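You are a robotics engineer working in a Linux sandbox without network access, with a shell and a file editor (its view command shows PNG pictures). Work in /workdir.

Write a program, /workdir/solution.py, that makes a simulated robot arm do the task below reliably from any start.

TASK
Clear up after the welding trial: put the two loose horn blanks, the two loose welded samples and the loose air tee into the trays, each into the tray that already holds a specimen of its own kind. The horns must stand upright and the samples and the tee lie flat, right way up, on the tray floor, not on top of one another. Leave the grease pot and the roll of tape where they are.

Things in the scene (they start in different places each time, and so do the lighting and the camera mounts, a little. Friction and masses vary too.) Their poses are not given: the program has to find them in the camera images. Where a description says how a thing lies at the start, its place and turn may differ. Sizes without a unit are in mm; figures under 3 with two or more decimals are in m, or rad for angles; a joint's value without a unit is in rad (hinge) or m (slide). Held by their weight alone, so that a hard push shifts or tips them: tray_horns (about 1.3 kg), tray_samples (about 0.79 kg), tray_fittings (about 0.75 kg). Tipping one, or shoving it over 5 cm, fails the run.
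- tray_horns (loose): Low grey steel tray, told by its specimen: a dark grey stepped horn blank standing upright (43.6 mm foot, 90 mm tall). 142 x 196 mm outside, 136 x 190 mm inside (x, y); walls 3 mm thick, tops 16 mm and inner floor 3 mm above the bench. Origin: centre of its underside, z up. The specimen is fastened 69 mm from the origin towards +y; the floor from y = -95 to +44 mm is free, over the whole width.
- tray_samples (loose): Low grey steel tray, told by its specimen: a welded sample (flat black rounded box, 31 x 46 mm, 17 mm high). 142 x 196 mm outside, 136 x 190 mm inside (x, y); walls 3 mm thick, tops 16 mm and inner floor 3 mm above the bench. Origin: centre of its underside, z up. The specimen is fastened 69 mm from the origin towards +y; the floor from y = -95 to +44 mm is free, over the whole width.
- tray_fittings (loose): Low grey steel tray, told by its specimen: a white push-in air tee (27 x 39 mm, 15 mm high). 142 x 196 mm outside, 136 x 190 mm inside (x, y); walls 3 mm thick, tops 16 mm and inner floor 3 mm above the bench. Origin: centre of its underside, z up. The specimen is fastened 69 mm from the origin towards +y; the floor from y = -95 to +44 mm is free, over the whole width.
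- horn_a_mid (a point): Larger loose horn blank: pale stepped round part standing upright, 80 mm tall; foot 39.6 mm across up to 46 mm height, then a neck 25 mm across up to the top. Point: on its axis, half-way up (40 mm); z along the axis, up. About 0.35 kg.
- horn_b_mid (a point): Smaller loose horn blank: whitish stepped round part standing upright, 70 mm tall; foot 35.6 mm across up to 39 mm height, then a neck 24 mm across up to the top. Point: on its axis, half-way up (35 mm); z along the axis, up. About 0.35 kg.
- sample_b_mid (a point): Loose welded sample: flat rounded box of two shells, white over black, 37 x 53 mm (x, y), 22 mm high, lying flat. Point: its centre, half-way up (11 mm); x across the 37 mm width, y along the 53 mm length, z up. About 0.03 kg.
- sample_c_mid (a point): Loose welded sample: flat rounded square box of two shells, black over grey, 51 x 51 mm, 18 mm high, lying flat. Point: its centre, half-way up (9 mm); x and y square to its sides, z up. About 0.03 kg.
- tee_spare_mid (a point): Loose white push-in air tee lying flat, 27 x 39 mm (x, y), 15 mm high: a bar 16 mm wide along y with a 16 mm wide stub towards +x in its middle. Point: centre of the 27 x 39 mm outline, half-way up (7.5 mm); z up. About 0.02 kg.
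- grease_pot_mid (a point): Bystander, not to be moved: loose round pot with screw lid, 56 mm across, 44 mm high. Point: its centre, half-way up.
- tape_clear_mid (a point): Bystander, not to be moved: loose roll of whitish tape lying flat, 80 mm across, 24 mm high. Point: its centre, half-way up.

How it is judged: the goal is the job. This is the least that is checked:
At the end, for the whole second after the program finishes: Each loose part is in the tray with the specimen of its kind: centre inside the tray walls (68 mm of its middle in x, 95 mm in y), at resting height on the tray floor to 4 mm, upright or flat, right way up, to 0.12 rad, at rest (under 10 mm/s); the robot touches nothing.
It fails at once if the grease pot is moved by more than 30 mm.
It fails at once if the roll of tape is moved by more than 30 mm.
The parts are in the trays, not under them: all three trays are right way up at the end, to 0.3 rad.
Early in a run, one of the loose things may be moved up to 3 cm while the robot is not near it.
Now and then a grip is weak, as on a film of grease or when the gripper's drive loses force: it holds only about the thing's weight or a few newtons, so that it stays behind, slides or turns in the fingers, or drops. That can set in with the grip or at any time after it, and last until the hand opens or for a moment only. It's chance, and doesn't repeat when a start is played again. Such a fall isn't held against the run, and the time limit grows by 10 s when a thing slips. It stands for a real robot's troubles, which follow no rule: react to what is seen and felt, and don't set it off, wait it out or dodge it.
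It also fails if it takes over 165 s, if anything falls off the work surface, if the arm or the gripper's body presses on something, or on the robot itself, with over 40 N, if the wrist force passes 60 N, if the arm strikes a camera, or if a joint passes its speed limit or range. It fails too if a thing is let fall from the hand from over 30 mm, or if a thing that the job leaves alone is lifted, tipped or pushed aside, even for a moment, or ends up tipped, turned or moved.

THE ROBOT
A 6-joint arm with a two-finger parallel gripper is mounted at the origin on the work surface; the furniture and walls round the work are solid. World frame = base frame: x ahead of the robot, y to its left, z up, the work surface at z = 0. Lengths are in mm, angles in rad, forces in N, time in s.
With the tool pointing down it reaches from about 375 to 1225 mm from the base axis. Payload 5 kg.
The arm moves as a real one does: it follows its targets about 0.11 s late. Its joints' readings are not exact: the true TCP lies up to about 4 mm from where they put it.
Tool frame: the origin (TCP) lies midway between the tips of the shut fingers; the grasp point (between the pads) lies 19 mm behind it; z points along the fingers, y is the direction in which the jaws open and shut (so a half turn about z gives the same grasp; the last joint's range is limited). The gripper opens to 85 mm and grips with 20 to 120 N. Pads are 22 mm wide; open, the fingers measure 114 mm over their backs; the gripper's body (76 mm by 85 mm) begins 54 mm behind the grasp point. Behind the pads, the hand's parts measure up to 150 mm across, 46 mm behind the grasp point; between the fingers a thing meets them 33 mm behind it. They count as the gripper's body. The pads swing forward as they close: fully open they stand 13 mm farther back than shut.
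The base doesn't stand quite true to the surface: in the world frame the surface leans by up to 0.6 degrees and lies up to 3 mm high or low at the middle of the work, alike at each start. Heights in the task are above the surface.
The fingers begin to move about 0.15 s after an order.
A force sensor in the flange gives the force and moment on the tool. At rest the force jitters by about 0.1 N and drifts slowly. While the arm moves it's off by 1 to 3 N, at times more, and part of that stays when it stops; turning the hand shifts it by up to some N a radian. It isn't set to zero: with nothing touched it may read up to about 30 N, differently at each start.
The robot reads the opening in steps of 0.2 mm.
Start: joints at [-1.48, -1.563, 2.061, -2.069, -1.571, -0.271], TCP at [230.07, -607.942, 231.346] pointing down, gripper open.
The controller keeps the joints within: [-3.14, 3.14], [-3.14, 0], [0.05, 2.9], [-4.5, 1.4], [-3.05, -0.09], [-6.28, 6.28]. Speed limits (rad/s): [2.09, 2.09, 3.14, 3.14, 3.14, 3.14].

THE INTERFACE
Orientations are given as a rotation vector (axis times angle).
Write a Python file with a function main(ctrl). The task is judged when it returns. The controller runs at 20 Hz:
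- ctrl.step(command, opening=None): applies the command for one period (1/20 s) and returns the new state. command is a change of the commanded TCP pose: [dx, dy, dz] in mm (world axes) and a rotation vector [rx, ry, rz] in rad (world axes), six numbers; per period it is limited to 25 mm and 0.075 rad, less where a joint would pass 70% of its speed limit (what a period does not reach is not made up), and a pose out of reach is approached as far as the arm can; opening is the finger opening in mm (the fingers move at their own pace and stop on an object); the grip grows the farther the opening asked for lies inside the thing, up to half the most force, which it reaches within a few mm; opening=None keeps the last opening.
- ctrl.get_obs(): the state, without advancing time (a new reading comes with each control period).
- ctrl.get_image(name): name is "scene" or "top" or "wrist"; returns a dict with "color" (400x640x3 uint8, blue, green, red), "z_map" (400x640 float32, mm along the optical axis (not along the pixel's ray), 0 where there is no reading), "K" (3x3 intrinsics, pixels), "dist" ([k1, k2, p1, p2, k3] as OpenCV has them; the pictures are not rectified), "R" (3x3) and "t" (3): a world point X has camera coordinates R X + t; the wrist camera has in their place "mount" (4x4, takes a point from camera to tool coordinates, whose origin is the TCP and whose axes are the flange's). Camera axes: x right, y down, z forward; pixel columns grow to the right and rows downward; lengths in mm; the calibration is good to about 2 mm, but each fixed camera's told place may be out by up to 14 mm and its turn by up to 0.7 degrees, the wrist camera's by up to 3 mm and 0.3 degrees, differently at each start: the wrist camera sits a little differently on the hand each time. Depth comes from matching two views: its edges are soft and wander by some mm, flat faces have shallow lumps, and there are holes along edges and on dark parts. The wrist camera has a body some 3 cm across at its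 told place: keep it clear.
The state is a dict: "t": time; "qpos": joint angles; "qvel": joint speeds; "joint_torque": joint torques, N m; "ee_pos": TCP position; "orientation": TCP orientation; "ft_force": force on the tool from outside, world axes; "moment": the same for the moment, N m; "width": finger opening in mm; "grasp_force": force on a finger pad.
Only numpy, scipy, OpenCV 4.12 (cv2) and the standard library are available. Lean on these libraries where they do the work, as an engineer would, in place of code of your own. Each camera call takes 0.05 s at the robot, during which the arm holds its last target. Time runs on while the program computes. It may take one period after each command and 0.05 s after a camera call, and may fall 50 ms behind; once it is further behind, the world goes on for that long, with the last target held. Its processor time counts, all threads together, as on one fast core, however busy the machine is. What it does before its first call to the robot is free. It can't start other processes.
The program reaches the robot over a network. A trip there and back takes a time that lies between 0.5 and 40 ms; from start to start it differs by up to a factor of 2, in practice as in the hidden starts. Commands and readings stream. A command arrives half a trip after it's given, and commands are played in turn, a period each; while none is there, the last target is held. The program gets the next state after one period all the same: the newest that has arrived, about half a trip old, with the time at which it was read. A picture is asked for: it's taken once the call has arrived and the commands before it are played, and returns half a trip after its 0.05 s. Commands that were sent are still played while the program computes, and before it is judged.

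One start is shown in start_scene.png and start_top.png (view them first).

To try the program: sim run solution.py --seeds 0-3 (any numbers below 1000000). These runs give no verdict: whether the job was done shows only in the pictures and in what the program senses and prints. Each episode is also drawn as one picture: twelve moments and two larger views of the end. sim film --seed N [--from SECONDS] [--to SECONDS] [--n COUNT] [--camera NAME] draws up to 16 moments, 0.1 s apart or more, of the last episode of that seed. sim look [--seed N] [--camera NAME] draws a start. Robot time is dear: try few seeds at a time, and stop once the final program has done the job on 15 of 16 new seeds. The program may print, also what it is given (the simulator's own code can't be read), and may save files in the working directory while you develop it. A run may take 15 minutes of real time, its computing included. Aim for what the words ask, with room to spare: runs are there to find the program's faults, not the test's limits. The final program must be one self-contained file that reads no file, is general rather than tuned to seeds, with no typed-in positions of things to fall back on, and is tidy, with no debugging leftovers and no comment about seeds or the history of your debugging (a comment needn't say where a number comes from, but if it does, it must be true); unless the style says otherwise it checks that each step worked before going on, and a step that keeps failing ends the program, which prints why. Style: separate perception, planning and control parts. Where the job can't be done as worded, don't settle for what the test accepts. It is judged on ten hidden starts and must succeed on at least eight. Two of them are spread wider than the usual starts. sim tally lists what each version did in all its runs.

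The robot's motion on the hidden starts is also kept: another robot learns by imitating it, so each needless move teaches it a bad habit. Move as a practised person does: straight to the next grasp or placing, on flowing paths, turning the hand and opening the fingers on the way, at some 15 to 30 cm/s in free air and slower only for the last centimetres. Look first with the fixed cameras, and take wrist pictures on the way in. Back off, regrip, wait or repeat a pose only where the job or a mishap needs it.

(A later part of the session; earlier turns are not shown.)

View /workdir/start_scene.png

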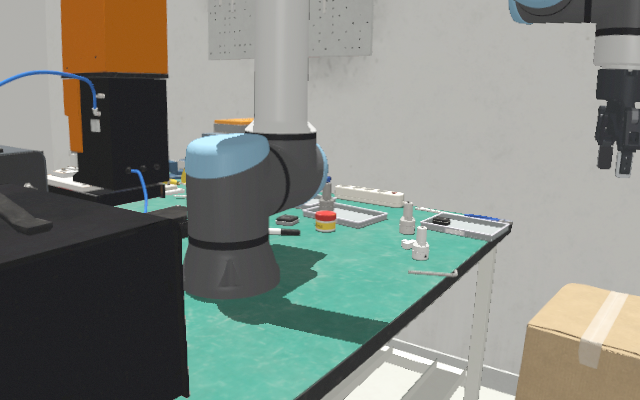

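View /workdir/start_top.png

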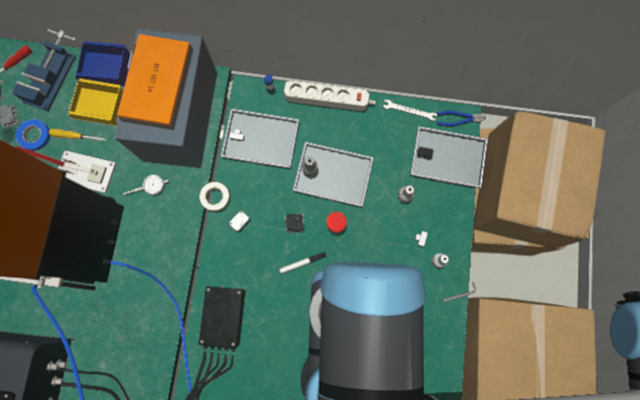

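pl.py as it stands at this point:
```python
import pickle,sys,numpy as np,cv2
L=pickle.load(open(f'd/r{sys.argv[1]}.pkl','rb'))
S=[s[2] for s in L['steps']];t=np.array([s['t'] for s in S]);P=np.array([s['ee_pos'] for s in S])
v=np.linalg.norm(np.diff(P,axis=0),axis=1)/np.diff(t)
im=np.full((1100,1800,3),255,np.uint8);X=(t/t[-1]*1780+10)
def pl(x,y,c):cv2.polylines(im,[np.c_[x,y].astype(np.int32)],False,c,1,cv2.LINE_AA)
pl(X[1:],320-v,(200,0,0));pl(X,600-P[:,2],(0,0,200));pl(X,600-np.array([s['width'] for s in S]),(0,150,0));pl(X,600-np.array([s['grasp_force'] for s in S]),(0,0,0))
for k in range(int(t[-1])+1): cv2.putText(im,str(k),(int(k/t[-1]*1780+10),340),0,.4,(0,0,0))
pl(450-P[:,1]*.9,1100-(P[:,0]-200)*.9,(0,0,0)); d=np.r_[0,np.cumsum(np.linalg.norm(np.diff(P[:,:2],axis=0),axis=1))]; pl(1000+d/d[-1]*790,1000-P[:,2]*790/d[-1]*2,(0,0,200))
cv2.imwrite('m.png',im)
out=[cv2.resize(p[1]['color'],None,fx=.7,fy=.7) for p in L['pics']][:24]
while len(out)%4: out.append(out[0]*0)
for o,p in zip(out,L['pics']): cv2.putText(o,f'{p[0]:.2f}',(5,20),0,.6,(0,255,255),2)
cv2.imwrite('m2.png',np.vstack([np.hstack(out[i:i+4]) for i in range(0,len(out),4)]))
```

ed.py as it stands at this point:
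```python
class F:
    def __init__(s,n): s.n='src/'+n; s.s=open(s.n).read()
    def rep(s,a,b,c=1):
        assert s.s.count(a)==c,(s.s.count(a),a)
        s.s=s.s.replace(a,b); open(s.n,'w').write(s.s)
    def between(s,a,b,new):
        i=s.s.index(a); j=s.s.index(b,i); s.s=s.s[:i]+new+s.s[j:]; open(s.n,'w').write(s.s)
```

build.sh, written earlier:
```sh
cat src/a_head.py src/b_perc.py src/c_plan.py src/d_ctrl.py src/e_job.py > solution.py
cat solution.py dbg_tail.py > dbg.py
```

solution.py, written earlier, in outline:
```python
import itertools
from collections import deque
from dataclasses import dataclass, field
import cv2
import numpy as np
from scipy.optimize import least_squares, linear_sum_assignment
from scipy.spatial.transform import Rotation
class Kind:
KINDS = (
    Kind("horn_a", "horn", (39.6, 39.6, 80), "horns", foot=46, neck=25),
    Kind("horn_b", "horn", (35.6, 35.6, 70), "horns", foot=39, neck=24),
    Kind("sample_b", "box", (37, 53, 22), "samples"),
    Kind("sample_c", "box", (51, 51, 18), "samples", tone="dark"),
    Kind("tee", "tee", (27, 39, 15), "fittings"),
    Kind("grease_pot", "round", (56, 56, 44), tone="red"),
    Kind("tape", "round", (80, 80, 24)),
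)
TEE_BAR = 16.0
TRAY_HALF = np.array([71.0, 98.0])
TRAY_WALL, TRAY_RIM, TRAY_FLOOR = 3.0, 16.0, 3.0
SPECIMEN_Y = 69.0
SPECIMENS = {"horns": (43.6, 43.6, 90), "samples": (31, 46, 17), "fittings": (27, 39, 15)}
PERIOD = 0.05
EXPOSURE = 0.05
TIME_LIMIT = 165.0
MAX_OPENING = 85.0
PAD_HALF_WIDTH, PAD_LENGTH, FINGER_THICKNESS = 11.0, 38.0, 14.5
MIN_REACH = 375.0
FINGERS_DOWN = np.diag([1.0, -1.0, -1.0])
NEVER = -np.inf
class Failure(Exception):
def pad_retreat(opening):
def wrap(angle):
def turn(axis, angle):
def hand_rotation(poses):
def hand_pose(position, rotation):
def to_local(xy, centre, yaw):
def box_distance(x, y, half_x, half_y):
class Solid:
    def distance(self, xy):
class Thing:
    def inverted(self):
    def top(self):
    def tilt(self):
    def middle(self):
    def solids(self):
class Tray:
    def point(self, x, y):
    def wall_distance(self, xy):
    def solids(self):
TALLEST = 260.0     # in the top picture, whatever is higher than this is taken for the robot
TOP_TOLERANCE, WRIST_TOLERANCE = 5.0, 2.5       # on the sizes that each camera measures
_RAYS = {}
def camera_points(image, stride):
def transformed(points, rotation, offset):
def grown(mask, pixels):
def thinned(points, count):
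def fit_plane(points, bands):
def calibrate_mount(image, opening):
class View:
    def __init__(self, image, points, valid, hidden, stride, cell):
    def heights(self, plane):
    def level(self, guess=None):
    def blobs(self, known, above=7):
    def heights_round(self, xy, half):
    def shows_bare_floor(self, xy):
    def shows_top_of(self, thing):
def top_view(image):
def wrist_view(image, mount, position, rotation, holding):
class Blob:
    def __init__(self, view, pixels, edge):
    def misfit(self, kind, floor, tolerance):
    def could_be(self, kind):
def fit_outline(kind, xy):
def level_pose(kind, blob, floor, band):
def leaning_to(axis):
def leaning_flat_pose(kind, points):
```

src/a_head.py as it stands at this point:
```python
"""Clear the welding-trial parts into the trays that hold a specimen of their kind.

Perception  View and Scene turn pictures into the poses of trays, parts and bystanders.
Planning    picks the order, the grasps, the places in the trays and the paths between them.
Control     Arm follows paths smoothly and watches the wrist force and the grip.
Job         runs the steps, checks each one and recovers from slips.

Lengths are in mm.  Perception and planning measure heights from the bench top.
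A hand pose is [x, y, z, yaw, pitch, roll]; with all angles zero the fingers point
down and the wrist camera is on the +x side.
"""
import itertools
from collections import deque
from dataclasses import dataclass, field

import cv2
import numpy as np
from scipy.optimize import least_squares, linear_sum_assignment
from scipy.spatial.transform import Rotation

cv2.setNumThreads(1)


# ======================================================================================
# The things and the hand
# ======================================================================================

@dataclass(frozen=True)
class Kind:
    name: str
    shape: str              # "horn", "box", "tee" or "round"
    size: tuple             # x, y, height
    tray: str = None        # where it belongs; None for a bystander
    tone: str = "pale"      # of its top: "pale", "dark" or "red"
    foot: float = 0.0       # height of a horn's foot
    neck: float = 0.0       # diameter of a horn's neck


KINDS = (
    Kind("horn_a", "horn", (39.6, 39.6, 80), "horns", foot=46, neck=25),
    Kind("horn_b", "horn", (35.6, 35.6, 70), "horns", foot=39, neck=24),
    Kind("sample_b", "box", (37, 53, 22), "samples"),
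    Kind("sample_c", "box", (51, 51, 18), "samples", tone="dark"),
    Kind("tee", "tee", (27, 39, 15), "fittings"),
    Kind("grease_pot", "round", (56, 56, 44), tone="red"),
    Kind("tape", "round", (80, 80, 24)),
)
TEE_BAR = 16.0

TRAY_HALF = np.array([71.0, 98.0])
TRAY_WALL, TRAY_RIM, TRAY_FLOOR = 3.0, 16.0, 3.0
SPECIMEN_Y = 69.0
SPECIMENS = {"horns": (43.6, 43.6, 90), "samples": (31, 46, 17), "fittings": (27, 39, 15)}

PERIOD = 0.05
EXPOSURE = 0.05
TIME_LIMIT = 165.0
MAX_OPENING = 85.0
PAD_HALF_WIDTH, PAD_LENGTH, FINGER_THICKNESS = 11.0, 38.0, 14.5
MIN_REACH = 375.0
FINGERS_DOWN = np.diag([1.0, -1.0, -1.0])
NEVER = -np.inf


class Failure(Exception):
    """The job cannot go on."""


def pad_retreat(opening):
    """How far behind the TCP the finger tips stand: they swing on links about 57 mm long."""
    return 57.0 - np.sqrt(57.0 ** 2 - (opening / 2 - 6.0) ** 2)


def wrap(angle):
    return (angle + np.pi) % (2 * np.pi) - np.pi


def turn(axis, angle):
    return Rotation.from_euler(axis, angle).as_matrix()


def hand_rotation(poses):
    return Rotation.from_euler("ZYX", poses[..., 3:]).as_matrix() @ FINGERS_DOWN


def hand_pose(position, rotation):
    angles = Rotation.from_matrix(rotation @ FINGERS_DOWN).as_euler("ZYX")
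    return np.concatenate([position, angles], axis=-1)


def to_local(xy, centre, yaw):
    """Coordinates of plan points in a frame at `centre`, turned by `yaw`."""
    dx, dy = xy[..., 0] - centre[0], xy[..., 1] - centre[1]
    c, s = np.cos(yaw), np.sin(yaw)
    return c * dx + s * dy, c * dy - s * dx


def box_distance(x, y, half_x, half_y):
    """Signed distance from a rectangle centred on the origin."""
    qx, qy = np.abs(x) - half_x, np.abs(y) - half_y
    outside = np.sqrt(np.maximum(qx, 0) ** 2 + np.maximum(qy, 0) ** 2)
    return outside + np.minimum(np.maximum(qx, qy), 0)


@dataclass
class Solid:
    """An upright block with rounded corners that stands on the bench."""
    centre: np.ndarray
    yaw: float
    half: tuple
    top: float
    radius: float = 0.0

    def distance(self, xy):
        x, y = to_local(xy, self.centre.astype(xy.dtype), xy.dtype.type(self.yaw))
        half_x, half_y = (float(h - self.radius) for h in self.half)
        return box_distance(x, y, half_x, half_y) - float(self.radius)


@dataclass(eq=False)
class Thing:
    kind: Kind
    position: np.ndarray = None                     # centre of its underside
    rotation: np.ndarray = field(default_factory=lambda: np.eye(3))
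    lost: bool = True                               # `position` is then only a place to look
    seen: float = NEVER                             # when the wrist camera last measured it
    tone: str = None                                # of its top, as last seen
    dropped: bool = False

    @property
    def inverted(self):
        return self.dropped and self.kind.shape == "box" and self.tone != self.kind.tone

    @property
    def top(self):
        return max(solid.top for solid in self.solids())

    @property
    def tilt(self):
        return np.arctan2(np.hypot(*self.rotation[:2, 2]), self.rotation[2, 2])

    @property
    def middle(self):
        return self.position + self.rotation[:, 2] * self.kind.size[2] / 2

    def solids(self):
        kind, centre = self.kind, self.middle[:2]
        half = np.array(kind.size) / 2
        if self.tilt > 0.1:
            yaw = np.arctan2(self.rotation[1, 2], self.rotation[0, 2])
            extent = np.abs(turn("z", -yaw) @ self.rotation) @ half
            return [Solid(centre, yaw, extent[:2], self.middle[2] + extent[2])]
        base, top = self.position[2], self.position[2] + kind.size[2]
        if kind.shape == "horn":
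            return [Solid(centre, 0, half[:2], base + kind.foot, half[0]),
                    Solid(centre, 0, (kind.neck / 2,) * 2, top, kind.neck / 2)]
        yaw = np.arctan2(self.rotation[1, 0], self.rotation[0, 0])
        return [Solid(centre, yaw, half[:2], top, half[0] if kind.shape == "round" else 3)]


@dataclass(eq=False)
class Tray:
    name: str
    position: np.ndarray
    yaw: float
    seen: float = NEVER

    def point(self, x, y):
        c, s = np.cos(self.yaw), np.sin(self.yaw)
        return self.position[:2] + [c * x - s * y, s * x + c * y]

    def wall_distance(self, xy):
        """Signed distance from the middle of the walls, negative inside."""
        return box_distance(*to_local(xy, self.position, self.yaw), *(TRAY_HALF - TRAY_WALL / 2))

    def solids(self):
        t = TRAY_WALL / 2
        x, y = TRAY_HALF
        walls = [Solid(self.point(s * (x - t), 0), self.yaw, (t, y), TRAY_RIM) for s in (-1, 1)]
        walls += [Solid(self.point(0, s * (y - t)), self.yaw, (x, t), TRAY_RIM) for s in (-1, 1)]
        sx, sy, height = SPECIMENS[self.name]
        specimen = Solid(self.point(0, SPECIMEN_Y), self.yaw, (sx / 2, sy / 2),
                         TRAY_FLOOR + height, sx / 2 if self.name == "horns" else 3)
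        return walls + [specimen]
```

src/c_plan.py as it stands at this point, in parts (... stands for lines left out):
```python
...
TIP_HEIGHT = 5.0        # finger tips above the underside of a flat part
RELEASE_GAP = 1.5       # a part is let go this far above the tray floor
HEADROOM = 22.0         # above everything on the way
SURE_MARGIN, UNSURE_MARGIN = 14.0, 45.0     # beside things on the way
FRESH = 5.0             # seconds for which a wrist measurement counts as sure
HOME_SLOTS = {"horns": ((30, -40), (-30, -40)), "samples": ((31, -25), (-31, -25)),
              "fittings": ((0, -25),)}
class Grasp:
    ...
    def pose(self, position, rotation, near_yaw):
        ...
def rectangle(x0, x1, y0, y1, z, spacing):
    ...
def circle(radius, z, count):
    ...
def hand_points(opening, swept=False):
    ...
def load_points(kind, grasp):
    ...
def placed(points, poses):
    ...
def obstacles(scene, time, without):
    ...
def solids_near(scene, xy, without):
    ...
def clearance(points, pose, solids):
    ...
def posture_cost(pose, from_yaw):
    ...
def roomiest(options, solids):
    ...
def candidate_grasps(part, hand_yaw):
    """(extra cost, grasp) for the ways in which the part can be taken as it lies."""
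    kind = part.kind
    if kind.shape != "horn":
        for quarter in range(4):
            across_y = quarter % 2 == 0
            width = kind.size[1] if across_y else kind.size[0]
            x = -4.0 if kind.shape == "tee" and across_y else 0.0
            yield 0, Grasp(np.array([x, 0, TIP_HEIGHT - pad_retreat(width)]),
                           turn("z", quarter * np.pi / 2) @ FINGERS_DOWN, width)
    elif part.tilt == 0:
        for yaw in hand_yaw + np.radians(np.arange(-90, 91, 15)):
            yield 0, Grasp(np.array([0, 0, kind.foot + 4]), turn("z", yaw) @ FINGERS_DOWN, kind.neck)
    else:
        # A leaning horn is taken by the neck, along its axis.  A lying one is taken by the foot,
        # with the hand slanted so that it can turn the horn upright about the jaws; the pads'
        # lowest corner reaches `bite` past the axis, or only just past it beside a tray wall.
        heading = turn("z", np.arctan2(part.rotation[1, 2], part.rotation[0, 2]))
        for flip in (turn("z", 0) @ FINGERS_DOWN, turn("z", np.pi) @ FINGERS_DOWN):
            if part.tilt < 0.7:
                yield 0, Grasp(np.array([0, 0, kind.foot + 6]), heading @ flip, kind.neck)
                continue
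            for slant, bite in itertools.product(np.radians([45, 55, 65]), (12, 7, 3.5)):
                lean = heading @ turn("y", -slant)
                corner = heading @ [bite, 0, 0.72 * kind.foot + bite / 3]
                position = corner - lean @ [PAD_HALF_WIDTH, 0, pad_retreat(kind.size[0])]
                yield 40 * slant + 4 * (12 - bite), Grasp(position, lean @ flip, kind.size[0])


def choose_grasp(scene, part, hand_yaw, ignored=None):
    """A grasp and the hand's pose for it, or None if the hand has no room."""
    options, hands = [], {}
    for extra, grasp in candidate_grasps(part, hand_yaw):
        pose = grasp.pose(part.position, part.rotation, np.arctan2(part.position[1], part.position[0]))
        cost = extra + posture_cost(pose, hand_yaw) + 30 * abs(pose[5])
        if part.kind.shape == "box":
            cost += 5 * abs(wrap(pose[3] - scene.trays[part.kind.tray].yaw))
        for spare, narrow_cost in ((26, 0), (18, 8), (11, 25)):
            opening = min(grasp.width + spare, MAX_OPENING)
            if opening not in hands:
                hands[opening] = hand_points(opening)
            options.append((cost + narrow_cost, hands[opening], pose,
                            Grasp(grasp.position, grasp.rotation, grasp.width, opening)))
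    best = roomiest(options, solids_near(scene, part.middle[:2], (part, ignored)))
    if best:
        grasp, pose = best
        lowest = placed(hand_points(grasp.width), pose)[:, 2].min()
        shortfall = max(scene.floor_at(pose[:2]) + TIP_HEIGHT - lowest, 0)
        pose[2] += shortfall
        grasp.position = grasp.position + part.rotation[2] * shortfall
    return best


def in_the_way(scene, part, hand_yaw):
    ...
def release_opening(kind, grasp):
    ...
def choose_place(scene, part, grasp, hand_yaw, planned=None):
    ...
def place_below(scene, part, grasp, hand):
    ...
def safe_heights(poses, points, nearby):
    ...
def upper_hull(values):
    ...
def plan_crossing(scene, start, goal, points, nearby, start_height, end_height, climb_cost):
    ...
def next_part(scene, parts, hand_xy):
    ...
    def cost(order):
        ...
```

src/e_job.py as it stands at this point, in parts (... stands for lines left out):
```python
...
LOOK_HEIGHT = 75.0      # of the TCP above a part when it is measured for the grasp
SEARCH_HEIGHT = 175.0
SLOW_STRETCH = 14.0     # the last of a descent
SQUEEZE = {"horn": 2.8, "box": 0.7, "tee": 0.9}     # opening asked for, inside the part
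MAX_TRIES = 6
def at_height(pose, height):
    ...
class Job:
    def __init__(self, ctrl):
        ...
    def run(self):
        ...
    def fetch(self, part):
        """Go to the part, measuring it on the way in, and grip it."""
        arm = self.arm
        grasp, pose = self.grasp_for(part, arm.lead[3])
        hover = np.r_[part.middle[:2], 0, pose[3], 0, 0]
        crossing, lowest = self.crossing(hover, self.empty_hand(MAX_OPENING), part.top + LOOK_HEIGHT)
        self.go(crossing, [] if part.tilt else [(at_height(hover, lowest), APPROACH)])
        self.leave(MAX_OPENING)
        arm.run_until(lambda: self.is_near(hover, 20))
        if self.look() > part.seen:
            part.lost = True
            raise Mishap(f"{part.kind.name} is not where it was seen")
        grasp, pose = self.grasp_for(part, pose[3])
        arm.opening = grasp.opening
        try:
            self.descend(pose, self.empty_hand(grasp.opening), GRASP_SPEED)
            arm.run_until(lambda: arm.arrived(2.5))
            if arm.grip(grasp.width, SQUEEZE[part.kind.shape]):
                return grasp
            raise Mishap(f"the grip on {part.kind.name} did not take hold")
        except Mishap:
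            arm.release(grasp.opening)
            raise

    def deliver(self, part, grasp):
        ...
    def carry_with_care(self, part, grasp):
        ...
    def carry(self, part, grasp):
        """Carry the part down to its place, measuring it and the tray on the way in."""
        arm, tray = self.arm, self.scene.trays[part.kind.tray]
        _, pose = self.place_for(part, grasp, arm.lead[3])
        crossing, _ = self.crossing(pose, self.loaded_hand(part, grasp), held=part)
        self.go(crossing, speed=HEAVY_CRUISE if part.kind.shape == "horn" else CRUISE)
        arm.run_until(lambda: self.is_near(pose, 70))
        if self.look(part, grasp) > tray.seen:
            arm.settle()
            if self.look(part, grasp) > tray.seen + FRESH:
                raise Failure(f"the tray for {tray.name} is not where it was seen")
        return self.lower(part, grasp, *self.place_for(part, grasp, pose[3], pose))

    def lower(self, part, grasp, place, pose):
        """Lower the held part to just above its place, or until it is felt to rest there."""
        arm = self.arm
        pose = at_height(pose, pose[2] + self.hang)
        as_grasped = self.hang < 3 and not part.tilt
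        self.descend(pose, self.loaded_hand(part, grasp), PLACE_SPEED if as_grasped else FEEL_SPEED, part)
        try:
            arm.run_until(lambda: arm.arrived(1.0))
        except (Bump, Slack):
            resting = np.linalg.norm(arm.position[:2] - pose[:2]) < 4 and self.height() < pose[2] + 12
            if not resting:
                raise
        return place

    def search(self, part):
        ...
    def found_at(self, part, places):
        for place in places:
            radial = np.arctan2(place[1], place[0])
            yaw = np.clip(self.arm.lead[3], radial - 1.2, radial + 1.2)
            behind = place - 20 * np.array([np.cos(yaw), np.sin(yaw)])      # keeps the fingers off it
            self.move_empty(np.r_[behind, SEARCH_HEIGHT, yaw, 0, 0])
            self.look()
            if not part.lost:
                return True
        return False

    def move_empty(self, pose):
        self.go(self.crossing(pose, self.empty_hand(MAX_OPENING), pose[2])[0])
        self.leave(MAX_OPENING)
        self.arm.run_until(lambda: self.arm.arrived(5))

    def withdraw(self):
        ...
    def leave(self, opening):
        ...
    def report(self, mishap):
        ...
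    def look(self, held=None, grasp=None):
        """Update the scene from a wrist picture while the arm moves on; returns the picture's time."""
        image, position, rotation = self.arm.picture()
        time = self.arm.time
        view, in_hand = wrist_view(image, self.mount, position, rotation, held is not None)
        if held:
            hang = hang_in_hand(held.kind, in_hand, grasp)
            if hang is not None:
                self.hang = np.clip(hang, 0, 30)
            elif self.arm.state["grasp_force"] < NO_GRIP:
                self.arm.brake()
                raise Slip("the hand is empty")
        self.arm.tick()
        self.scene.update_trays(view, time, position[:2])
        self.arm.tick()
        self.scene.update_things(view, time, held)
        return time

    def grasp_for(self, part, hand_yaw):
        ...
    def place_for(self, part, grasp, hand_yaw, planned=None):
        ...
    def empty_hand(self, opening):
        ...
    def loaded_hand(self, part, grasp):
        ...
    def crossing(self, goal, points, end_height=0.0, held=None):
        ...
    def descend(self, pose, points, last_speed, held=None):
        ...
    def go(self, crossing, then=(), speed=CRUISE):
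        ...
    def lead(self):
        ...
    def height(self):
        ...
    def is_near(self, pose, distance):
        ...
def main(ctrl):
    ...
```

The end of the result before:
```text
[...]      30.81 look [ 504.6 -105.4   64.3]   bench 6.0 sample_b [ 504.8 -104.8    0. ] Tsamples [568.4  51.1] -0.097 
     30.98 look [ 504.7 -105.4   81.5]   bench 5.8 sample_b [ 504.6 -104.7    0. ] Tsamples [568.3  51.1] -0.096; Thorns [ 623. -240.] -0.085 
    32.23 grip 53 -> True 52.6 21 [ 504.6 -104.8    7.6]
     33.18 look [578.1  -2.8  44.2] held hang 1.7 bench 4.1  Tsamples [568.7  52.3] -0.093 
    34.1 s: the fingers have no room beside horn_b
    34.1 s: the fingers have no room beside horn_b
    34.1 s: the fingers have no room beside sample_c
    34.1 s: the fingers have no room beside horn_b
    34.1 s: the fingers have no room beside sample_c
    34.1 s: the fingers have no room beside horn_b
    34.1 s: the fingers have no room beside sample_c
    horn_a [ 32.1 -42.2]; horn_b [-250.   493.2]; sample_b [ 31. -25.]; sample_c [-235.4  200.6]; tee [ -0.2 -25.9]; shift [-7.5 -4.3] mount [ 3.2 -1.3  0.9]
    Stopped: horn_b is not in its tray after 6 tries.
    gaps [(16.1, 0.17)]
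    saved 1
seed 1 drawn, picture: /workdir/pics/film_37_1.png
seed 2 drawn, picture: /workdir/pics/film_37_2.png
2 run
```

```bash
cd /workdir; python3 pl.py 0; cp m2.png m3.png; python3 pl.py 1
```

View /workdir/m3.png

View /workdir/m2.png

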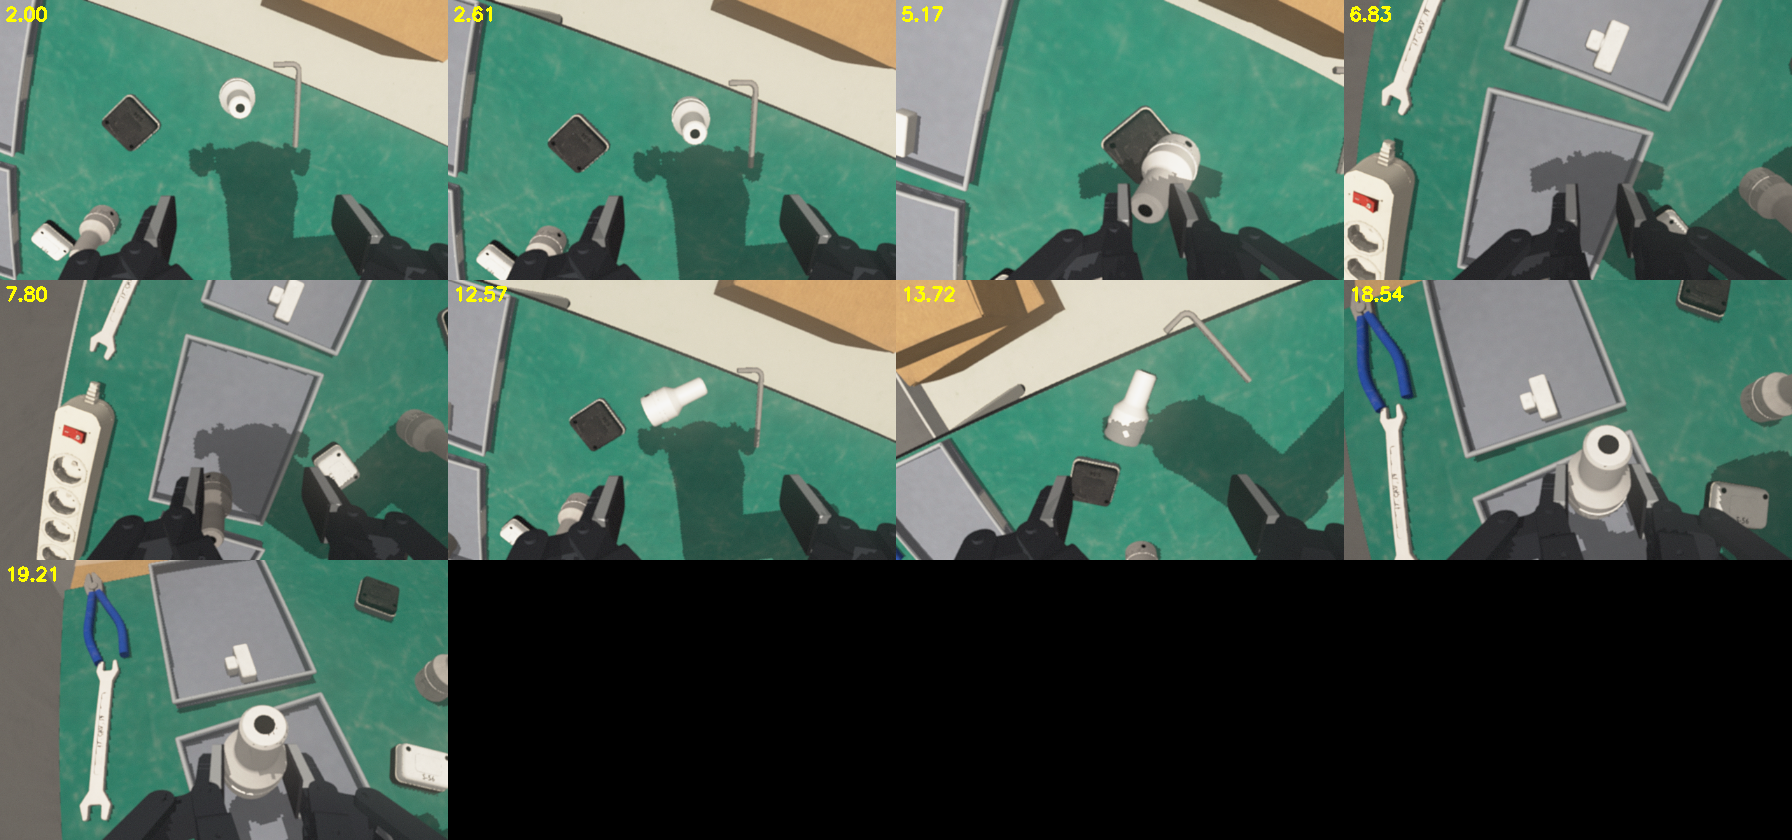

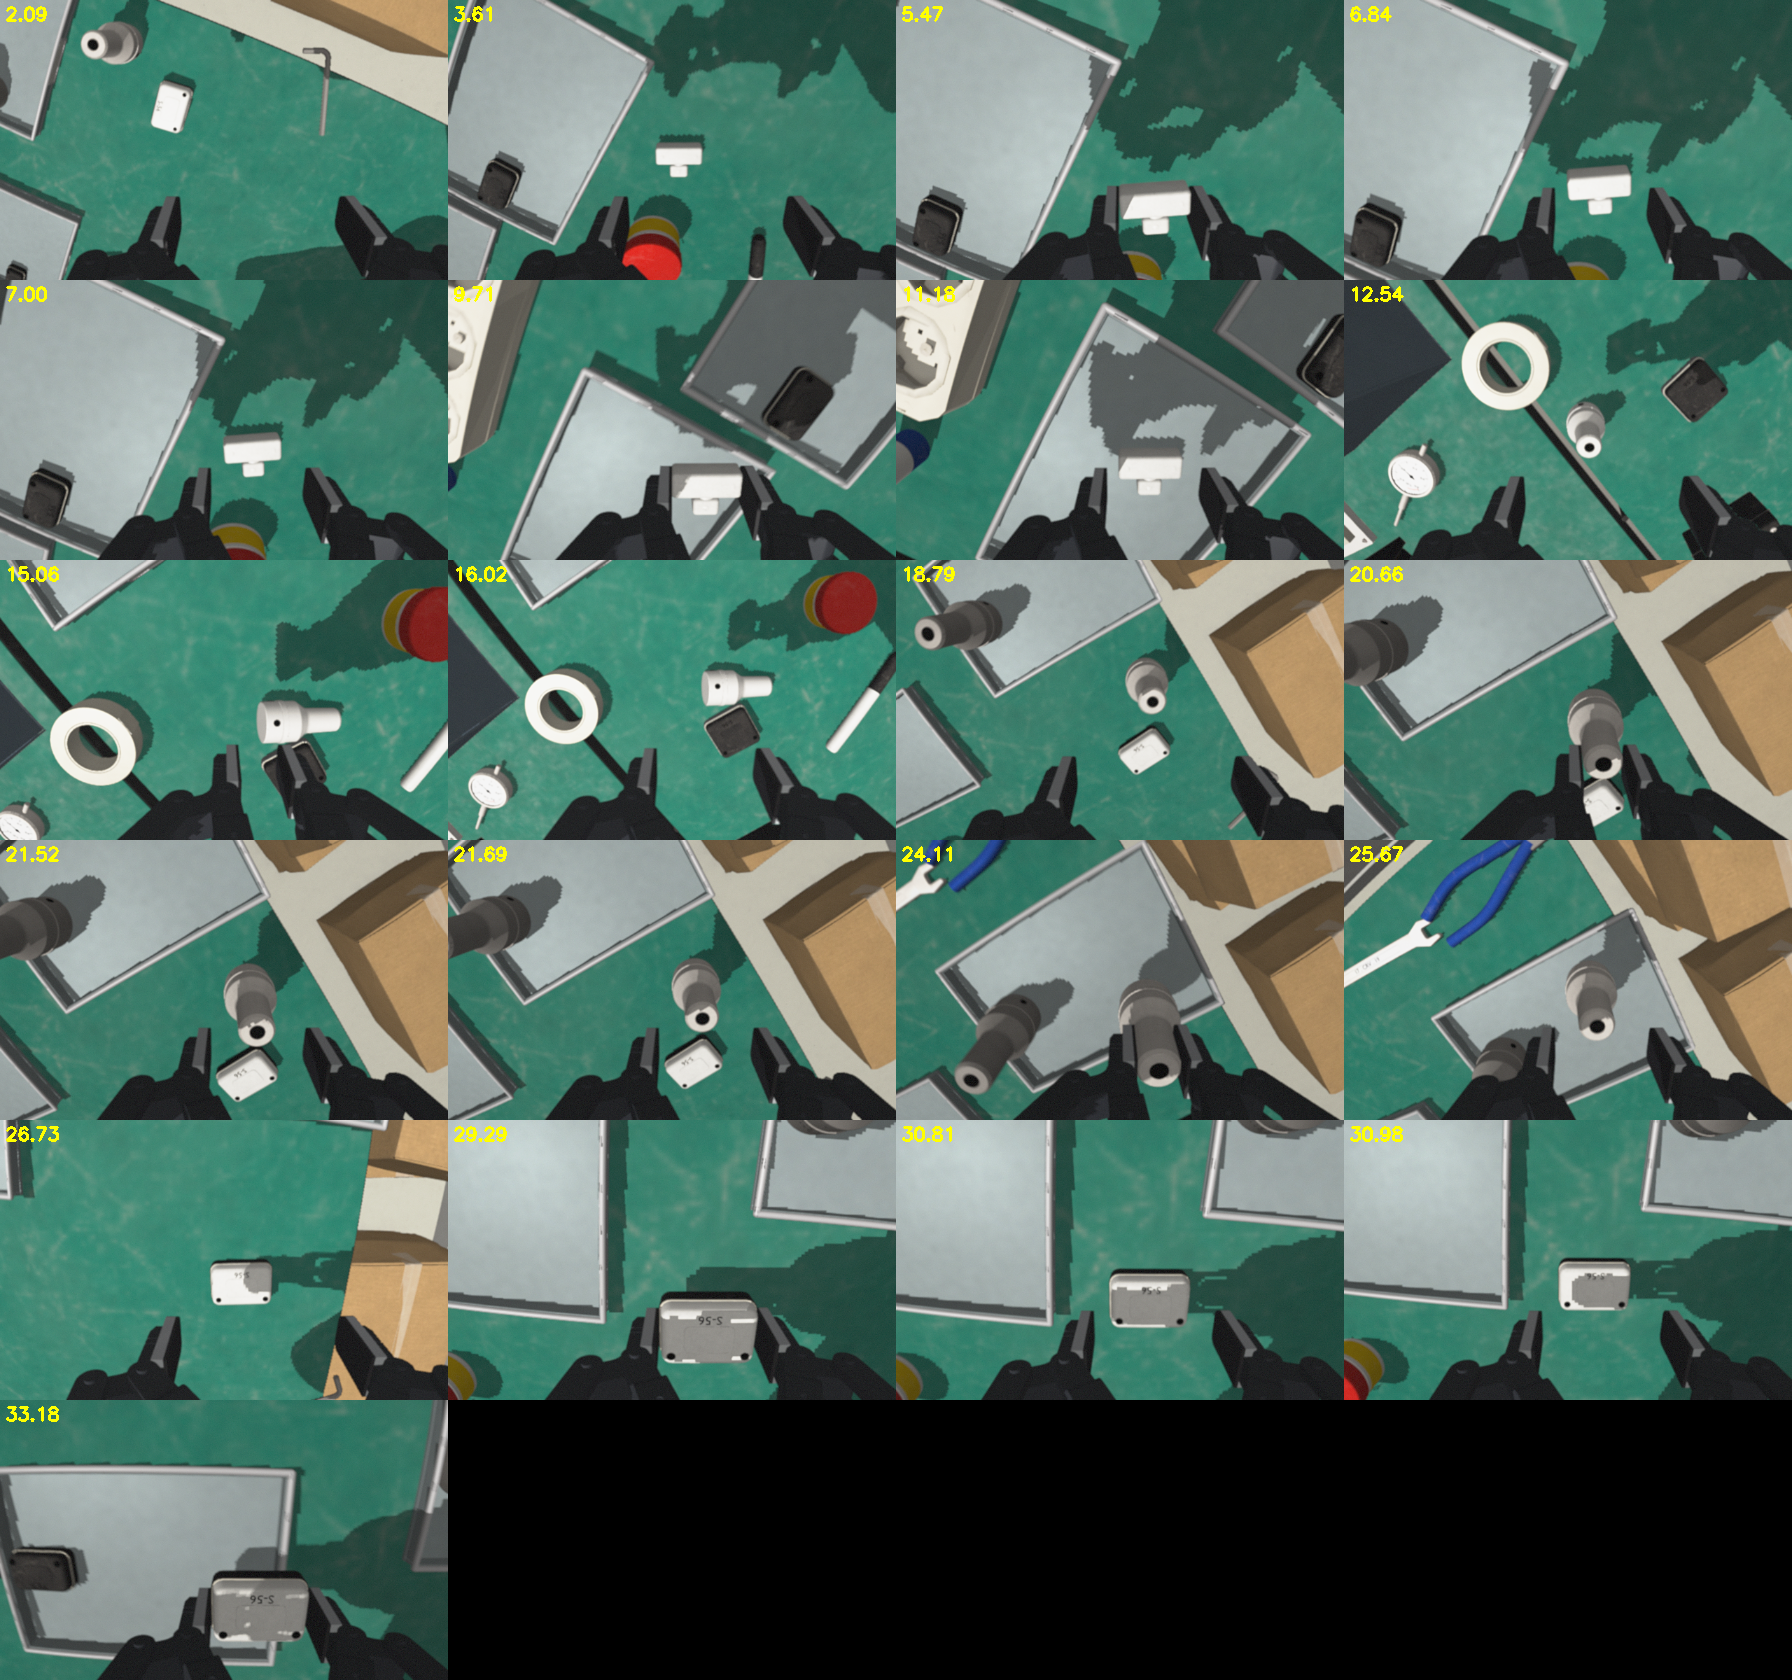

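```bash
cd /workdir; python3 - <<'E'
from ed import F
f=F('a_head.py')
f.rep('''            extent = np.abs(turn("z", -yaw) @ self.rotation) @ half
            return [Solid(centre, yaw, extent[:2], self.middle[2] + extent[2])]
''','''            if kind.shape == "horn":
                lean, upright = np.sin(self.tilt), abs(np.cos(self.tilt))
                return [Solid(middle[:2], yaw, (length * lean + radius * upright, radius),
                              middle[2] + length * upright + radius * lean)
                        for length, radius in ((kind.foot / 2, half[0]), (half[2], kind.neck / 2))
                        for middle in [self.position + self.rotation[:, 2] * length]]
            extent = np.abs(turn("z", -yaw) @ self.rotation) @ half
            return [Solid(centre, yaw, extent[:2], self.middle[2] + extent[2])]
''')
f=F('c_plan.py')
f.between("        # A leaning horn","def choose_grasp",'''        # A leaning horn is taken by the neck, along its axis.  A lying one is taken with the hand
        # slanted, so that turning about the jaws stands it up: by the foot if possible, with the
        # pads' lowest corner `bite` past the axis, or only just past it beside something low.
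        heading = turn("z", np.arctan2(part.rotation[1, 2], part.rotation[0, 2]))
        holds = [(4 * (12 - bite), bite, 0.72 * kind.foot + bite / 3, kind.size[0]) for bite in (12, 7, 3.5)]
        holds.append((60, 9, kind.foot + 20, kind.neck))
        for flip in (FINGERS_DOWN, turn("z", np.pi) @ FINGERS_DOWN):
            if part.tilt < 0.7:
                yield 0, Grasp(np.array([0, 0, kind.foot + 6]), heading @ flip, kind.neck)
                continue
            for slant, (cost, bite, along, width) in itertools.product(np.radians([45, 55, 65]), holds):
                lean = heading @ turn("y", -slant)
                position = heading @ [bite, 0, along] - lean @ [PAD_HALF_WIDTH, 0, pad_retreat(width)]
                yield cost + 40 * slant, Grasp(position, lean @ flip, width)


''')
f.rep("((26, 0), (18, 8), (11, 25))","((26, 0), (18, 8), (11, 25), (7, 45))")
f=F('e_job.py')
f.rep('''        if self.look(part, grasp) > tray.seen:
            arm.settle()
            if self.look(part, grasp) > tray.seen + FRESH:
                raise Failure(f"the tray for {tray.name} is not where it was seen")
''','''        if self.look(part, grasp) > tray.seen + FRESH and not part.tilt:
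            arm.settle()
            self.look(part, grasp)
        if tray.seen == NEVER:
            raise Failure(f"the tray for {tray.name} is not where it was seen")
''')
f.rep('''        arm = self.arm
        grasp, pose = self.grasp_for(part, arm.lead[3])
''','''        arm, tray = self.arm, self.scene.trays[part.kind.tray]
        if part.tilt and tray.seen == NEVER:        # a slanted hand may not see the tray later
            self.look_at(tray.position)
        grasp, pose = self.grasp_for(part, arm.lead[3])
''')
f.between("        for place in places:","    def move_empty",'''        for place in places:
            self.look_at(place)
            if not part.lost:
                return True
        return False

    def look_at(self, place):
        radial = np.arctan2(place[1], place[0])
        yaw = np.clip(self.arm.lead[3], radial - 1.2, radial + 1.2)
        behind = place - 20 * np.array([np.cos(yaw), np.sin(yaw)])      # keeps the fingers off it
        self.move_empty(np.r_[behind, SEARCH_HEIGHT, yaw, 0, 0])
        self.look()

''')
f.rep('''            if hang is not None:
                self.hang = np.clip(hang, 0, 30)
            elif self.arm.state["grasp_force"] < NO_GRIP:
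                self.arm.brake()
                raise Slip("the hand is empty")
''','''            if self.arm.state["grasp_force"] < NO_GRIP and (hang is None or hang > 12):
                self.arm.brake()
                raise Slip("the part is no longer held")
            if hang is not None:
                self.hang = np.clip(hang, 0, 30)
''')
E
sh build.sh; cat > t4.py <<'E'
import pickle,glob
from solution import *
import solution as S
np.set_printoptions(precision=1,suppress=True,linewidth=200)
L=pickle.load(open('d/r1.pkl','rb'))
for f in glob.glob('d/s*.pkl'):
    sc=Scene(pickle.load(open(f,'rb'))['top'])
    if np.linalg.norm(sc.parts[0].position[:2]-[490,-278])<12: break
for t,im,p,R in L['pics']:
    if t>16.1:break
    if 14<t<16: sc.parts[1].lost=sc.parts[1].dropped=True; continue
    if t<12 and t>3:continue
    v,_=wrist_view(im,L['mount'],p,R,False);sc.update_trays(v,t,p[:2]);sc.update_things(v,t)
for k in (1,3):
    p=sc.parts[k];print(p.kind.name,p.position,p.solids(),choose_grasp(sc,p,0.))
E
python3 t4.py
```

```text
horn_b [415.7 272.7  17.8] [Solid(centre=array([404.6, 256.7]), yaw=np.float64(-2.1789146734184692), half=(np.float64(19.5), np.float64(17.8)), top=np.float64(35.6), radius=0.0), Solid(centre=array([395.7, 243.9]), yaw=np.float64(-2.1789146734184692), half=(np.float64(35.0), 12.0), top=np.float64(29.800000000000004), radius=0.0)] (Grasp(position=array([-0.8, -1.2, 51. ]), rotation=array([[ 0.4,  0.8, -0.4],
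       [ 0.6, -0.6, -0.6],
       [-0.7,  0. , -0.7]]), width=24, opening=35), array([386.6, 230.8,  16.4,   1. ,  -0.8,  -0. ]))
sample_c [352.9 273.9   0. ] [Solid(centre=array([352.9, 273.9]), yaw=np.float64(3.0892327760299634), half=array([25.5, 25.5]), top=np.float64(18.0), radius=3)] (Grasp(position=array([0. , 0. , 1.6]), rotation=array([[-1.,  0.,  0.],
       [ 0.,  1.,  0.],
       [ 0.,  0., -1.]]), width=51, opening=77), array([352.9, 273.9,   1.6,  -0.1,   0. ,   0. ]))
```

```bash
cd /workdir; python3 - <<'E'
from ed import F
f=F('a_head.py')
f.between("    def solids(self):\n        kind, centre","@dataclass(eq=False)\nclass Tray",'''    def solids(self):
        kind = self.kind
        x, y, height = kind.size
        blocks = [(x, y, kind.foot), (kind.neck, kind.neck, height)] if kind.shape == "horn" else [kind.size]
        return [self._solid(np.array(block) / 2) for block in blocks]

    def _solid(self, half):
        """What encloses a block or cylinder that starts at the thing's underside."""
        middle = self.position + self.rotation[:, 2] * half[2]
        is_round = self.kind.shape in ("horn", "round")
        if self.tilt < 0.1:
            yaw = np.arctan2(self.rotation[1, 0], self.rotation[0, 0])
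            return Solid(middle[:2], yaw, half[:2], middle[2] + half[2], half[0] if is_round else 3)
        yaw = np.arctan2(self.rotation[1, 2], self.rotation[0, 2])
        attitude = turn("y", self.tilt) if is_round else turn("z", -yaw) @ self.rotation
        extent = np.abs(attitude) @ half
        return Solid(middle[:2], yaw, extent[:2], middle[2] + extent[2])


''')
E
sh build.sh; cat dbg.py fault.py > flt.py; echo "WHEN={'horn_a':(.9,99,-.9),'horn_b':(.7,99,-1.3),'sample_b':(.7,99,2.0),'sample_c':(1.0,99,2.1)}" >> flt.py; rm d/r*; sim run flt.py --seeds 1-2 | cut -c1-200
```

```text
seed 1: ran (70.37 s, 0.33 s of it while the program computed)
  peaks (forces smoothed over 0.04 s; joint_speed as a share of its limit): {'wrist_N': 4.93, 'joint_speed': 0.5}
  printed:
    hiding horn_b [ 315.8 -274.7    0. ] [array([ 324.7, -274.2])]
     2.08 look [ 317.1 -257.8  175.4]   bench 4.4 horn_b [ 328.  -295.4    0. ]; sample_b [491.1 -19.9   0. ]; sample_c [ 427.5 -222.9    0. ]  
     2.68 look [ 327.3 -292.4  139.8]   bench 4.6 horn_b [ 327.9 -296.3    0. ]; sample_c [ 427.4 -223.8    0. ]  
    3.88 grip 24 -> True 21.5 14 [ 327.9 -296.2   48.2]
    4.63 INJECT horn_b
    5.0 s: the grip went slack
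    5.6 s: the part is no longer held
     6.31 look [ 422.9 -200.9  176.5]   bench 5.5 horn_b [ 380.  -272.5   17.8] tilt 1.57; sample_c [ 435.9 -218.1    0. ]  
     7.83 look [614.2   8.2 180.3]   bench 4.6 sample_b [497.  -15.9   0. ] Thorns [627.   -3.6] 0.089 
     9.83 look [ 360.8 -297.7  115.5]   bench 4.8 horn_b [ 377.6 -270.3   17.8] tilt 1.57; sample_c [ 434.5 -220.1    0. ]  
    12.13 grip 35.6 -> True 33.3 25 [ 364.6 -289.8   18.1]
     14.59 look [630.7 -71.3  90.3] held hang 0.0 bench 4.8  Tfittings [ 631.  -228.9] 0.006; Thorns [625.3  -3.7] 0.086 
     16.85 look [652.9 -45.3 104.4]   bench 4.6 horn_b [658.6 -40.9   3. ] Tfittings [ 630.7 -228.2] 0.001; Thorns [625.6  -3.1] 0.081 
     18.07 look [437.  -77.5 148.1]   bench 3.6 horn_a [425.2 -94.5   0. ]; sample_b [491.9 -17.6   0. ]; sample_c [ 435.2 -217.     0. ]  
    19.37 grip 25 -> True 22.6 21 [425.2 -94.5  54.3]
    20.32 INJECT horn_a
    20.7 s: the grip went slack
    21.3 s: the part is no longer held
     22.05 look [567.7 -51.  176.3]   bench 4.4 horn_a [602.9 -52.1  22.8] tilt 1.57; horn_b [658.6 -40.9   3. ]; sample_b [494.9 -16.3   0. ]; sample_c [ 438.1 -217.2    0. ] Tfittings [ 631.1 -229.5
     22.86 look [656.  -41.3 140. ]   bench 5.1 horn_a [603.4 -52.1  22.8] tilt 1.57; horn_b [658.6 -40.9   3. ]; sample_b [495.9 -15.9   0. ] Thorns [626.1  -4.4] 0.088 
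    24.26 grip 24 -> True 20.6 24 [658.5 -40.9  52. ]
     25.02 look [661.7 -11.8 101.3] held hang 0.7 bench 4.7  Thorns [626.6  -3.9] 0.087 
     26.53 look [656.1  13.7 102.3]   bench 5.8 horn_a [600.8 -55.4  22.8] tilt 1.57; horn_b [666.7  14.3   3. ] Thorns [626.4  -3.6] 0.088 
     27.35 look [499.6 -15.2  90.1]   bench 2.7 sample_b [494.4 -16.8   0. ] Thorns [624.4  -4.5] 0.088 
    28.50 grip 37 -> True 36.6 20 [494.4 -16.8   7. ]
    29.25 INJECT sample_b
    29.6 s: the grip went slack
    30.2 s: the part is no longer held
     31.07 look [531.4 130.1 174.2]   bench 2.8 sample_b [530.2 103.6   9.1] tilt 0.32; tee [380.5 225.7   0. ]; tape [481.5 406.4   0. ] Tsamples [599.5 223.3] -0.024; Thorns [625.8  -2.7] 0.085 
     32.58 look [527.6 108.7 125.7]   bench 3.1 sample_b [529.8 102.9   9.1] tilt 0.31; tee [378.9 225.    0. ] Tsamples [599.2 223.5] -0.021; Thorns [625.4  -2.3] 0.088 
    34.27 grip 53 -> True 52.6 21 [529.4 103.1  18.1]
     35.79 look [612.7 180.9  49.6] held hang 1.8 bench 2.8  Tsamples [601.6 224.6] -0.027 
     37.66 look [620.1 198.8  52. ]   bench 3.9 sample_b [632.4 198.1   3. ] Tsamples [600.5 224. ] -0.019 
     38.77 look [382.4 224.7  79.5]   bench 0.8 tee [379.8 226.4   0. ]  
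    40.02 grip 27 -> True 26.6 22 [379.8 226.4   5.9]
     42.62 look [ 616.2 -225.9   53.6] held hang 0.7 bench 5.9 horn_a [600.3 -56.9  22.8] tilt 1.57 Tfittings [ 631.3 -230.6] 0.002 
     44.03 look [ 622.3 -253.9   47.2]   bench 6.2 tee [ 630.3 -255.4    3. ] Tfittings [ 631.5 -231. ] 0.004 
     44.95 look [ 441.9 -218.    85.6]   bench 4.2 sample_c [ 435.6 -218.6    0. ]  
    46.05 grip 51 -> True 50.6 19 [ 435.6 -218.7    6.4]
    47.10 INJECT sample_c
    47.5 s: the grip went slack
    48.1 s: the part is no longer held
     48.92 look [458.9  16.3 174.9]   bench 3.1 sample_b [632.4 198.1   3. ]; sample_c [459.7 -13.5   0. ]  
     49.53 look [459.3  -5.5 116.1]   bench 3.3 sample_c [459.5 -14.4   0. ]  
    50.78 grip 51 -> True 50.6 20 [459.5 -14.4   5.6]
     52.04 look [552.6 167.4  43.9] held hang 0.7 bench 2.4 sample_b [631.3 195.9   3. ] Tsamples [600.  223.4] -0.019 
     53.51 look [569.6 195.   56.1]   bench 3.9 sample_b [632.4 197.6   3. ]; sample_c [569.1 199.1   3. ] Tsamples [600.5 223.8] -0.020 
     54.88 look [637.4 -65.6 122.3]   bench 5.2 horn_a [600.3 -56.2  22.8] tilt 1.57; horn_b [667.   12.3   3. ]; sample_b [632.4 197.6   3. ]; sample_c [569.1 199.1   3. ] Tfittings [ 631.9 -230. ] 0
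    56.88 grip 39.6 -> True 36.2 18 [622.5 -63.9  28.4]
     59.33 look [603.7 -50.3  69.4] held hang 0.0 bench 3.7 horn_b [663.   14.2   3. ]; tee [ 630.3 -255.4    3. ] Tfittings [ 629.9 -228.3] 0.005; Thorns [624.7  -4.7] 0.086 
     61.39 look [616.2 -45.6 118.4]   bench 3.6 horn_b [663.   14.2   3. ]; tee [ 628.7 -252.6    3. ] Tfittings [ 629.4 -228.4] 0.004; Thorns [624.2  -3.1] 0.086 
    61.5 s: horn_a is not seen to stand where it was put
     63.35 look [597.7 -39.2 194.3]   bench 4.8 horn_a [610.4 -38.3  22.8] tilt 1.57; horn_b [665.6  13.6   3. ]; sample_b [631.9 193.9   3. ]; sample_c [568.4 195.3   3. ]; tee [ 630.1 -254.7    3. ]
     64.07 look [598.8 -13.4 147.9]   bench 3.6 horn_a [606.7 -33.9  22.8] tilt 1.57; horn_b [665.9  13.7   3. ]; sample_b [634.2 193.3   3. ]; sample_c [568.4 195.3   3. ] Thorns [626.2  -4. ] 0.083 
    66.97 grip 25 -> False 19.8 0 [583.3   8.8  42.6]
    67.2 s: the grip on horn_a did not take hold
     68.83 look [592.7  -0.7 139.4]   bench 4.4 horn_a [591.2 -38.8  28.5] tilt 1.76; horn_b [663.9  14.6   3. ] Thorns [625.5  -3.3] 0.087 
    68.9 s: the fingers have no room beside horn_a
    68.9 s: the fingers have no room beside horn_a
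    horn_a [-37.3 -32.4]; horn_b [39.8 14.5]; sample_b [ 34.3 -29.8]; sample_c [-31.5 -29.1]; tee [  0.6 -26.3]; shift [ 11.  -20.8] mount [1.8 1.2 2.1]
    Stopped: horn_a is not in its tray after 6 tries.
    gaps []
    saved 1
seed 2: ran (52.96 s, 0.16 s of it while the program computed)
  peaks (forces smoothed over 0.04 s; joint_speed as a share of its limit): {'wrist_N': 5.15, 'joint_speed': 0.43}
  printed:
    hiding sample_b [ 423.1 -225.7    0. ] [array([ 347.5, -244.7])]
     2.14 look [ 339.3 -229.7  175.6]   bench 4.5 horn_a [ 482.1 -280.     0. ]; sample_b [ 413.1 -233.2    0. ]  
     3.66 look [430.   22.9  80. ]   bench 2.2 tee [433.1  27.5   0. ] Tsamples [566.8  52.5] -0.093 
    4.76 grip 39 -> True 38.4 19 [435.1  24.    6.3]
     6.28 look [627.7 204.7  44.6] held hang 0.0 bench 3.1  Tfittings [644.9 263.3] -0.073; Tsamples [569.7  55.7] -0.092 
     7.69 look [638.1 238.9  43.4]   bench 4.3 tee [644.  238.2   3. ] Tfittings [644.1 263.1] -0.075 
     9.05 look [390.  382.6 130.9]   bench 0.3 horn_b [394.9 384.    0. ]; sample_c [356.2 277.5   0. ]; tape [483.2 409.9   0. ]  
    10.25 grip 24 -> True 21.5 15 [394.9 384.   43.9]
    11.00 INJECT horn_b
    11.3 s: the grip went slack
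    12.0 s: the part is no longer held
     12.57 look [424.7 276.1 172.5]   bench 2.5 horn_b [426.6 267.2  17.8] tilt 1.57; sample_c [337.9 292.9   0. ]; grease_pot [419.4 120.9   0. ]; tape [483.2 408.4   0. ]  
     15.04 look [ 606.2 -220.6  183.9]   bench 6.6  Thorns [ 623.9 -242.4] -0.088 
     17.51 look [399.9 243.7 110.6]   bench 1.3 horn_b [426.2 268.1  17.8] tilt 1.57; sample_c [337.2 293.4   0. ]  
    19.21 grip 35.6 -> True 34.4 17 [409.9 253.9  10.9]
     22.47 look [ 621.1 -254.9  101.2] held hang 0.0 bench 5.6  Thorns [ 620.8 -243. ] -0.084 
     24.73 look [ 649.8 -279.9  104.5]   bench 5.9  Thorns [ 620.8 -243.4] -0.083 
    24.8 s: horn_b is not seen to stand where it was put
     26.39 look [ 647.3 -265.7  178.3]   bench 7.5 horn_a [ 487.3 -281.3    0. ]; horn_b [ 647.5 -285.1    3. ] Thorns [ 623.  -242.6] -0.085 
     27.46 look [ 490.4 -281.   149.2]   bench 5.3 horn_a [ 484.5 -280.5    0. ]; horn_b [ 643.6 -285.3    3. ]; sample_b [ 414.5 -233.7    0. ] Thorns [ 620.9 -242.5] -0.084 
    28.66 grip 25 -> True 22.9 31 [ 484.5 -280.5   56. ]
     29.43 look [ 546.5 -279.9   93.3] held hang 0.1 bench 6.2 horn_b [ 647.  -284.2    3. ] Thorns [ 623.8 -241.6] -0.077 
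    29.57 INJECT horn_a
    29.9 s: the grip went slack
     30.09 look [ 591.  -279.    82.4] held hang 0.1 bench 6.7 horn_b [ 647.  -284.2    3. ] Thorns [ 623.4 -242.3] -0.086 
     31.55 look [ 582.2 -277.1  112.2]   bench 6.5 horn_a [ 591.9 -279.7    3. ]; horn_b [ 647.2 -284.5    3. ] Thorns [ 623.2 -242.2] -0.088 
     32.66 look [ 418.7 -234.8   93.8]   bench 4.8 sample_b [ 415.6 -232.5    0. ]  
    33.81 grip 53 -> True 52.8 24 [ 415.7 -232.6    6.7]
    34.56 INJECT sample_b
    34.9 s: the grip went slack
    35.5 s: the part is no longer held
     36.39 look [ 485.1 -105.4  175.8]   bench 5.5 sample_b [ 508.7 -124.     0. ]; grease_pot [419.8 114.3   0. ] Tsamples [567.2  51. ] -0.096; Thorns [ 622.1 -240.9] -0.087 
     37.01 look [ 503.  -119.6  118.1]   bench 3.1 sample_b [ 509.1 -124.5    0. ]; grease_pot [421.5 113.8   0. ] Tsamples [568.3  50.4] -0.098; Thorns [ 622.6 -241.5] -0.087 
    38.31 grip 53 -> True 52.6 22 [ 509.1 -124.5    5.1]
     39.32 look [580.1  -5.4  41.4] held hang 0.0 bench 4.1  Tsamples [568.8  52.2] -0.093 
     40.83 look [587.5  34.9  53.7]   bench 4.0 sample_b [597.1  25.2   3. ] Tsamples [569.2  53.1] -0.093 
     42.38 look [339.4 291.3  78.3]   bench 0.4 sample_c [337.1 294.1   0. ]  
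    43.48 grip 51 -> True 50.6 20 [337.2 294.1   2.6]
    44.53 INJECT sample_c
    44.9 s: the grip went slack
    45.5 s: the part is no longer held
     46.27 look [456.  110.6 176. ]   bench 3.7 sample_b [597.1  25.2   3. ]; sample_c [482.1 121.9   9.1] tilt 0.33; grease_pot [420.2 118.7   0. ] Tsamples [567.1  53.1] -0.094 
     46.78 look [468.9 117.2 141.4]   bench 1.4 sample_b [597.1  25.2   3. ]; sample_c [482.9 122.5   9.1] tilt 0.33; grease_pot [420.6 119.    0. ] Tsamples [567.5  53.2] -0.098 
    48.43 grip 51 -> True 50.8 25 [482.5 122.6  12.8]
     49.34 look [513.4  68.6  56.8] held hang 0.0 bench 3.3 sample_b [595.6  25.    3. ]; tee [644.  238.2   3. ] Tsamples [567.5  53.4] -0.095 
     51.20 look [534.4  31.4  54.3]   bench 3.7 sample_b [596.9  24.8   3. ]; sample_c [533.3  31.8   3. ] Tsamples [568.5  52.9] -0.094 
    horn_a [-27.2 -40.8]; horn_b [ 28.3 -40.7]; sample_b [ 30.9 -25.3]; sample_c [-33.1 -24.3]; tee [  1.7 -24.9]; shift [-7.3 -4.5] mount [ 3.2 -1.3  0.9]
    Stopped: sample_c is in its tray, but seems to have fallen upside down.
    gaps []
    saved 0
seed 1 drawn, picture: /workdir/pics/film_39_1.png
seed 2 drawn, picture: /workdir/pics/film_39_2.png
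2 run
```

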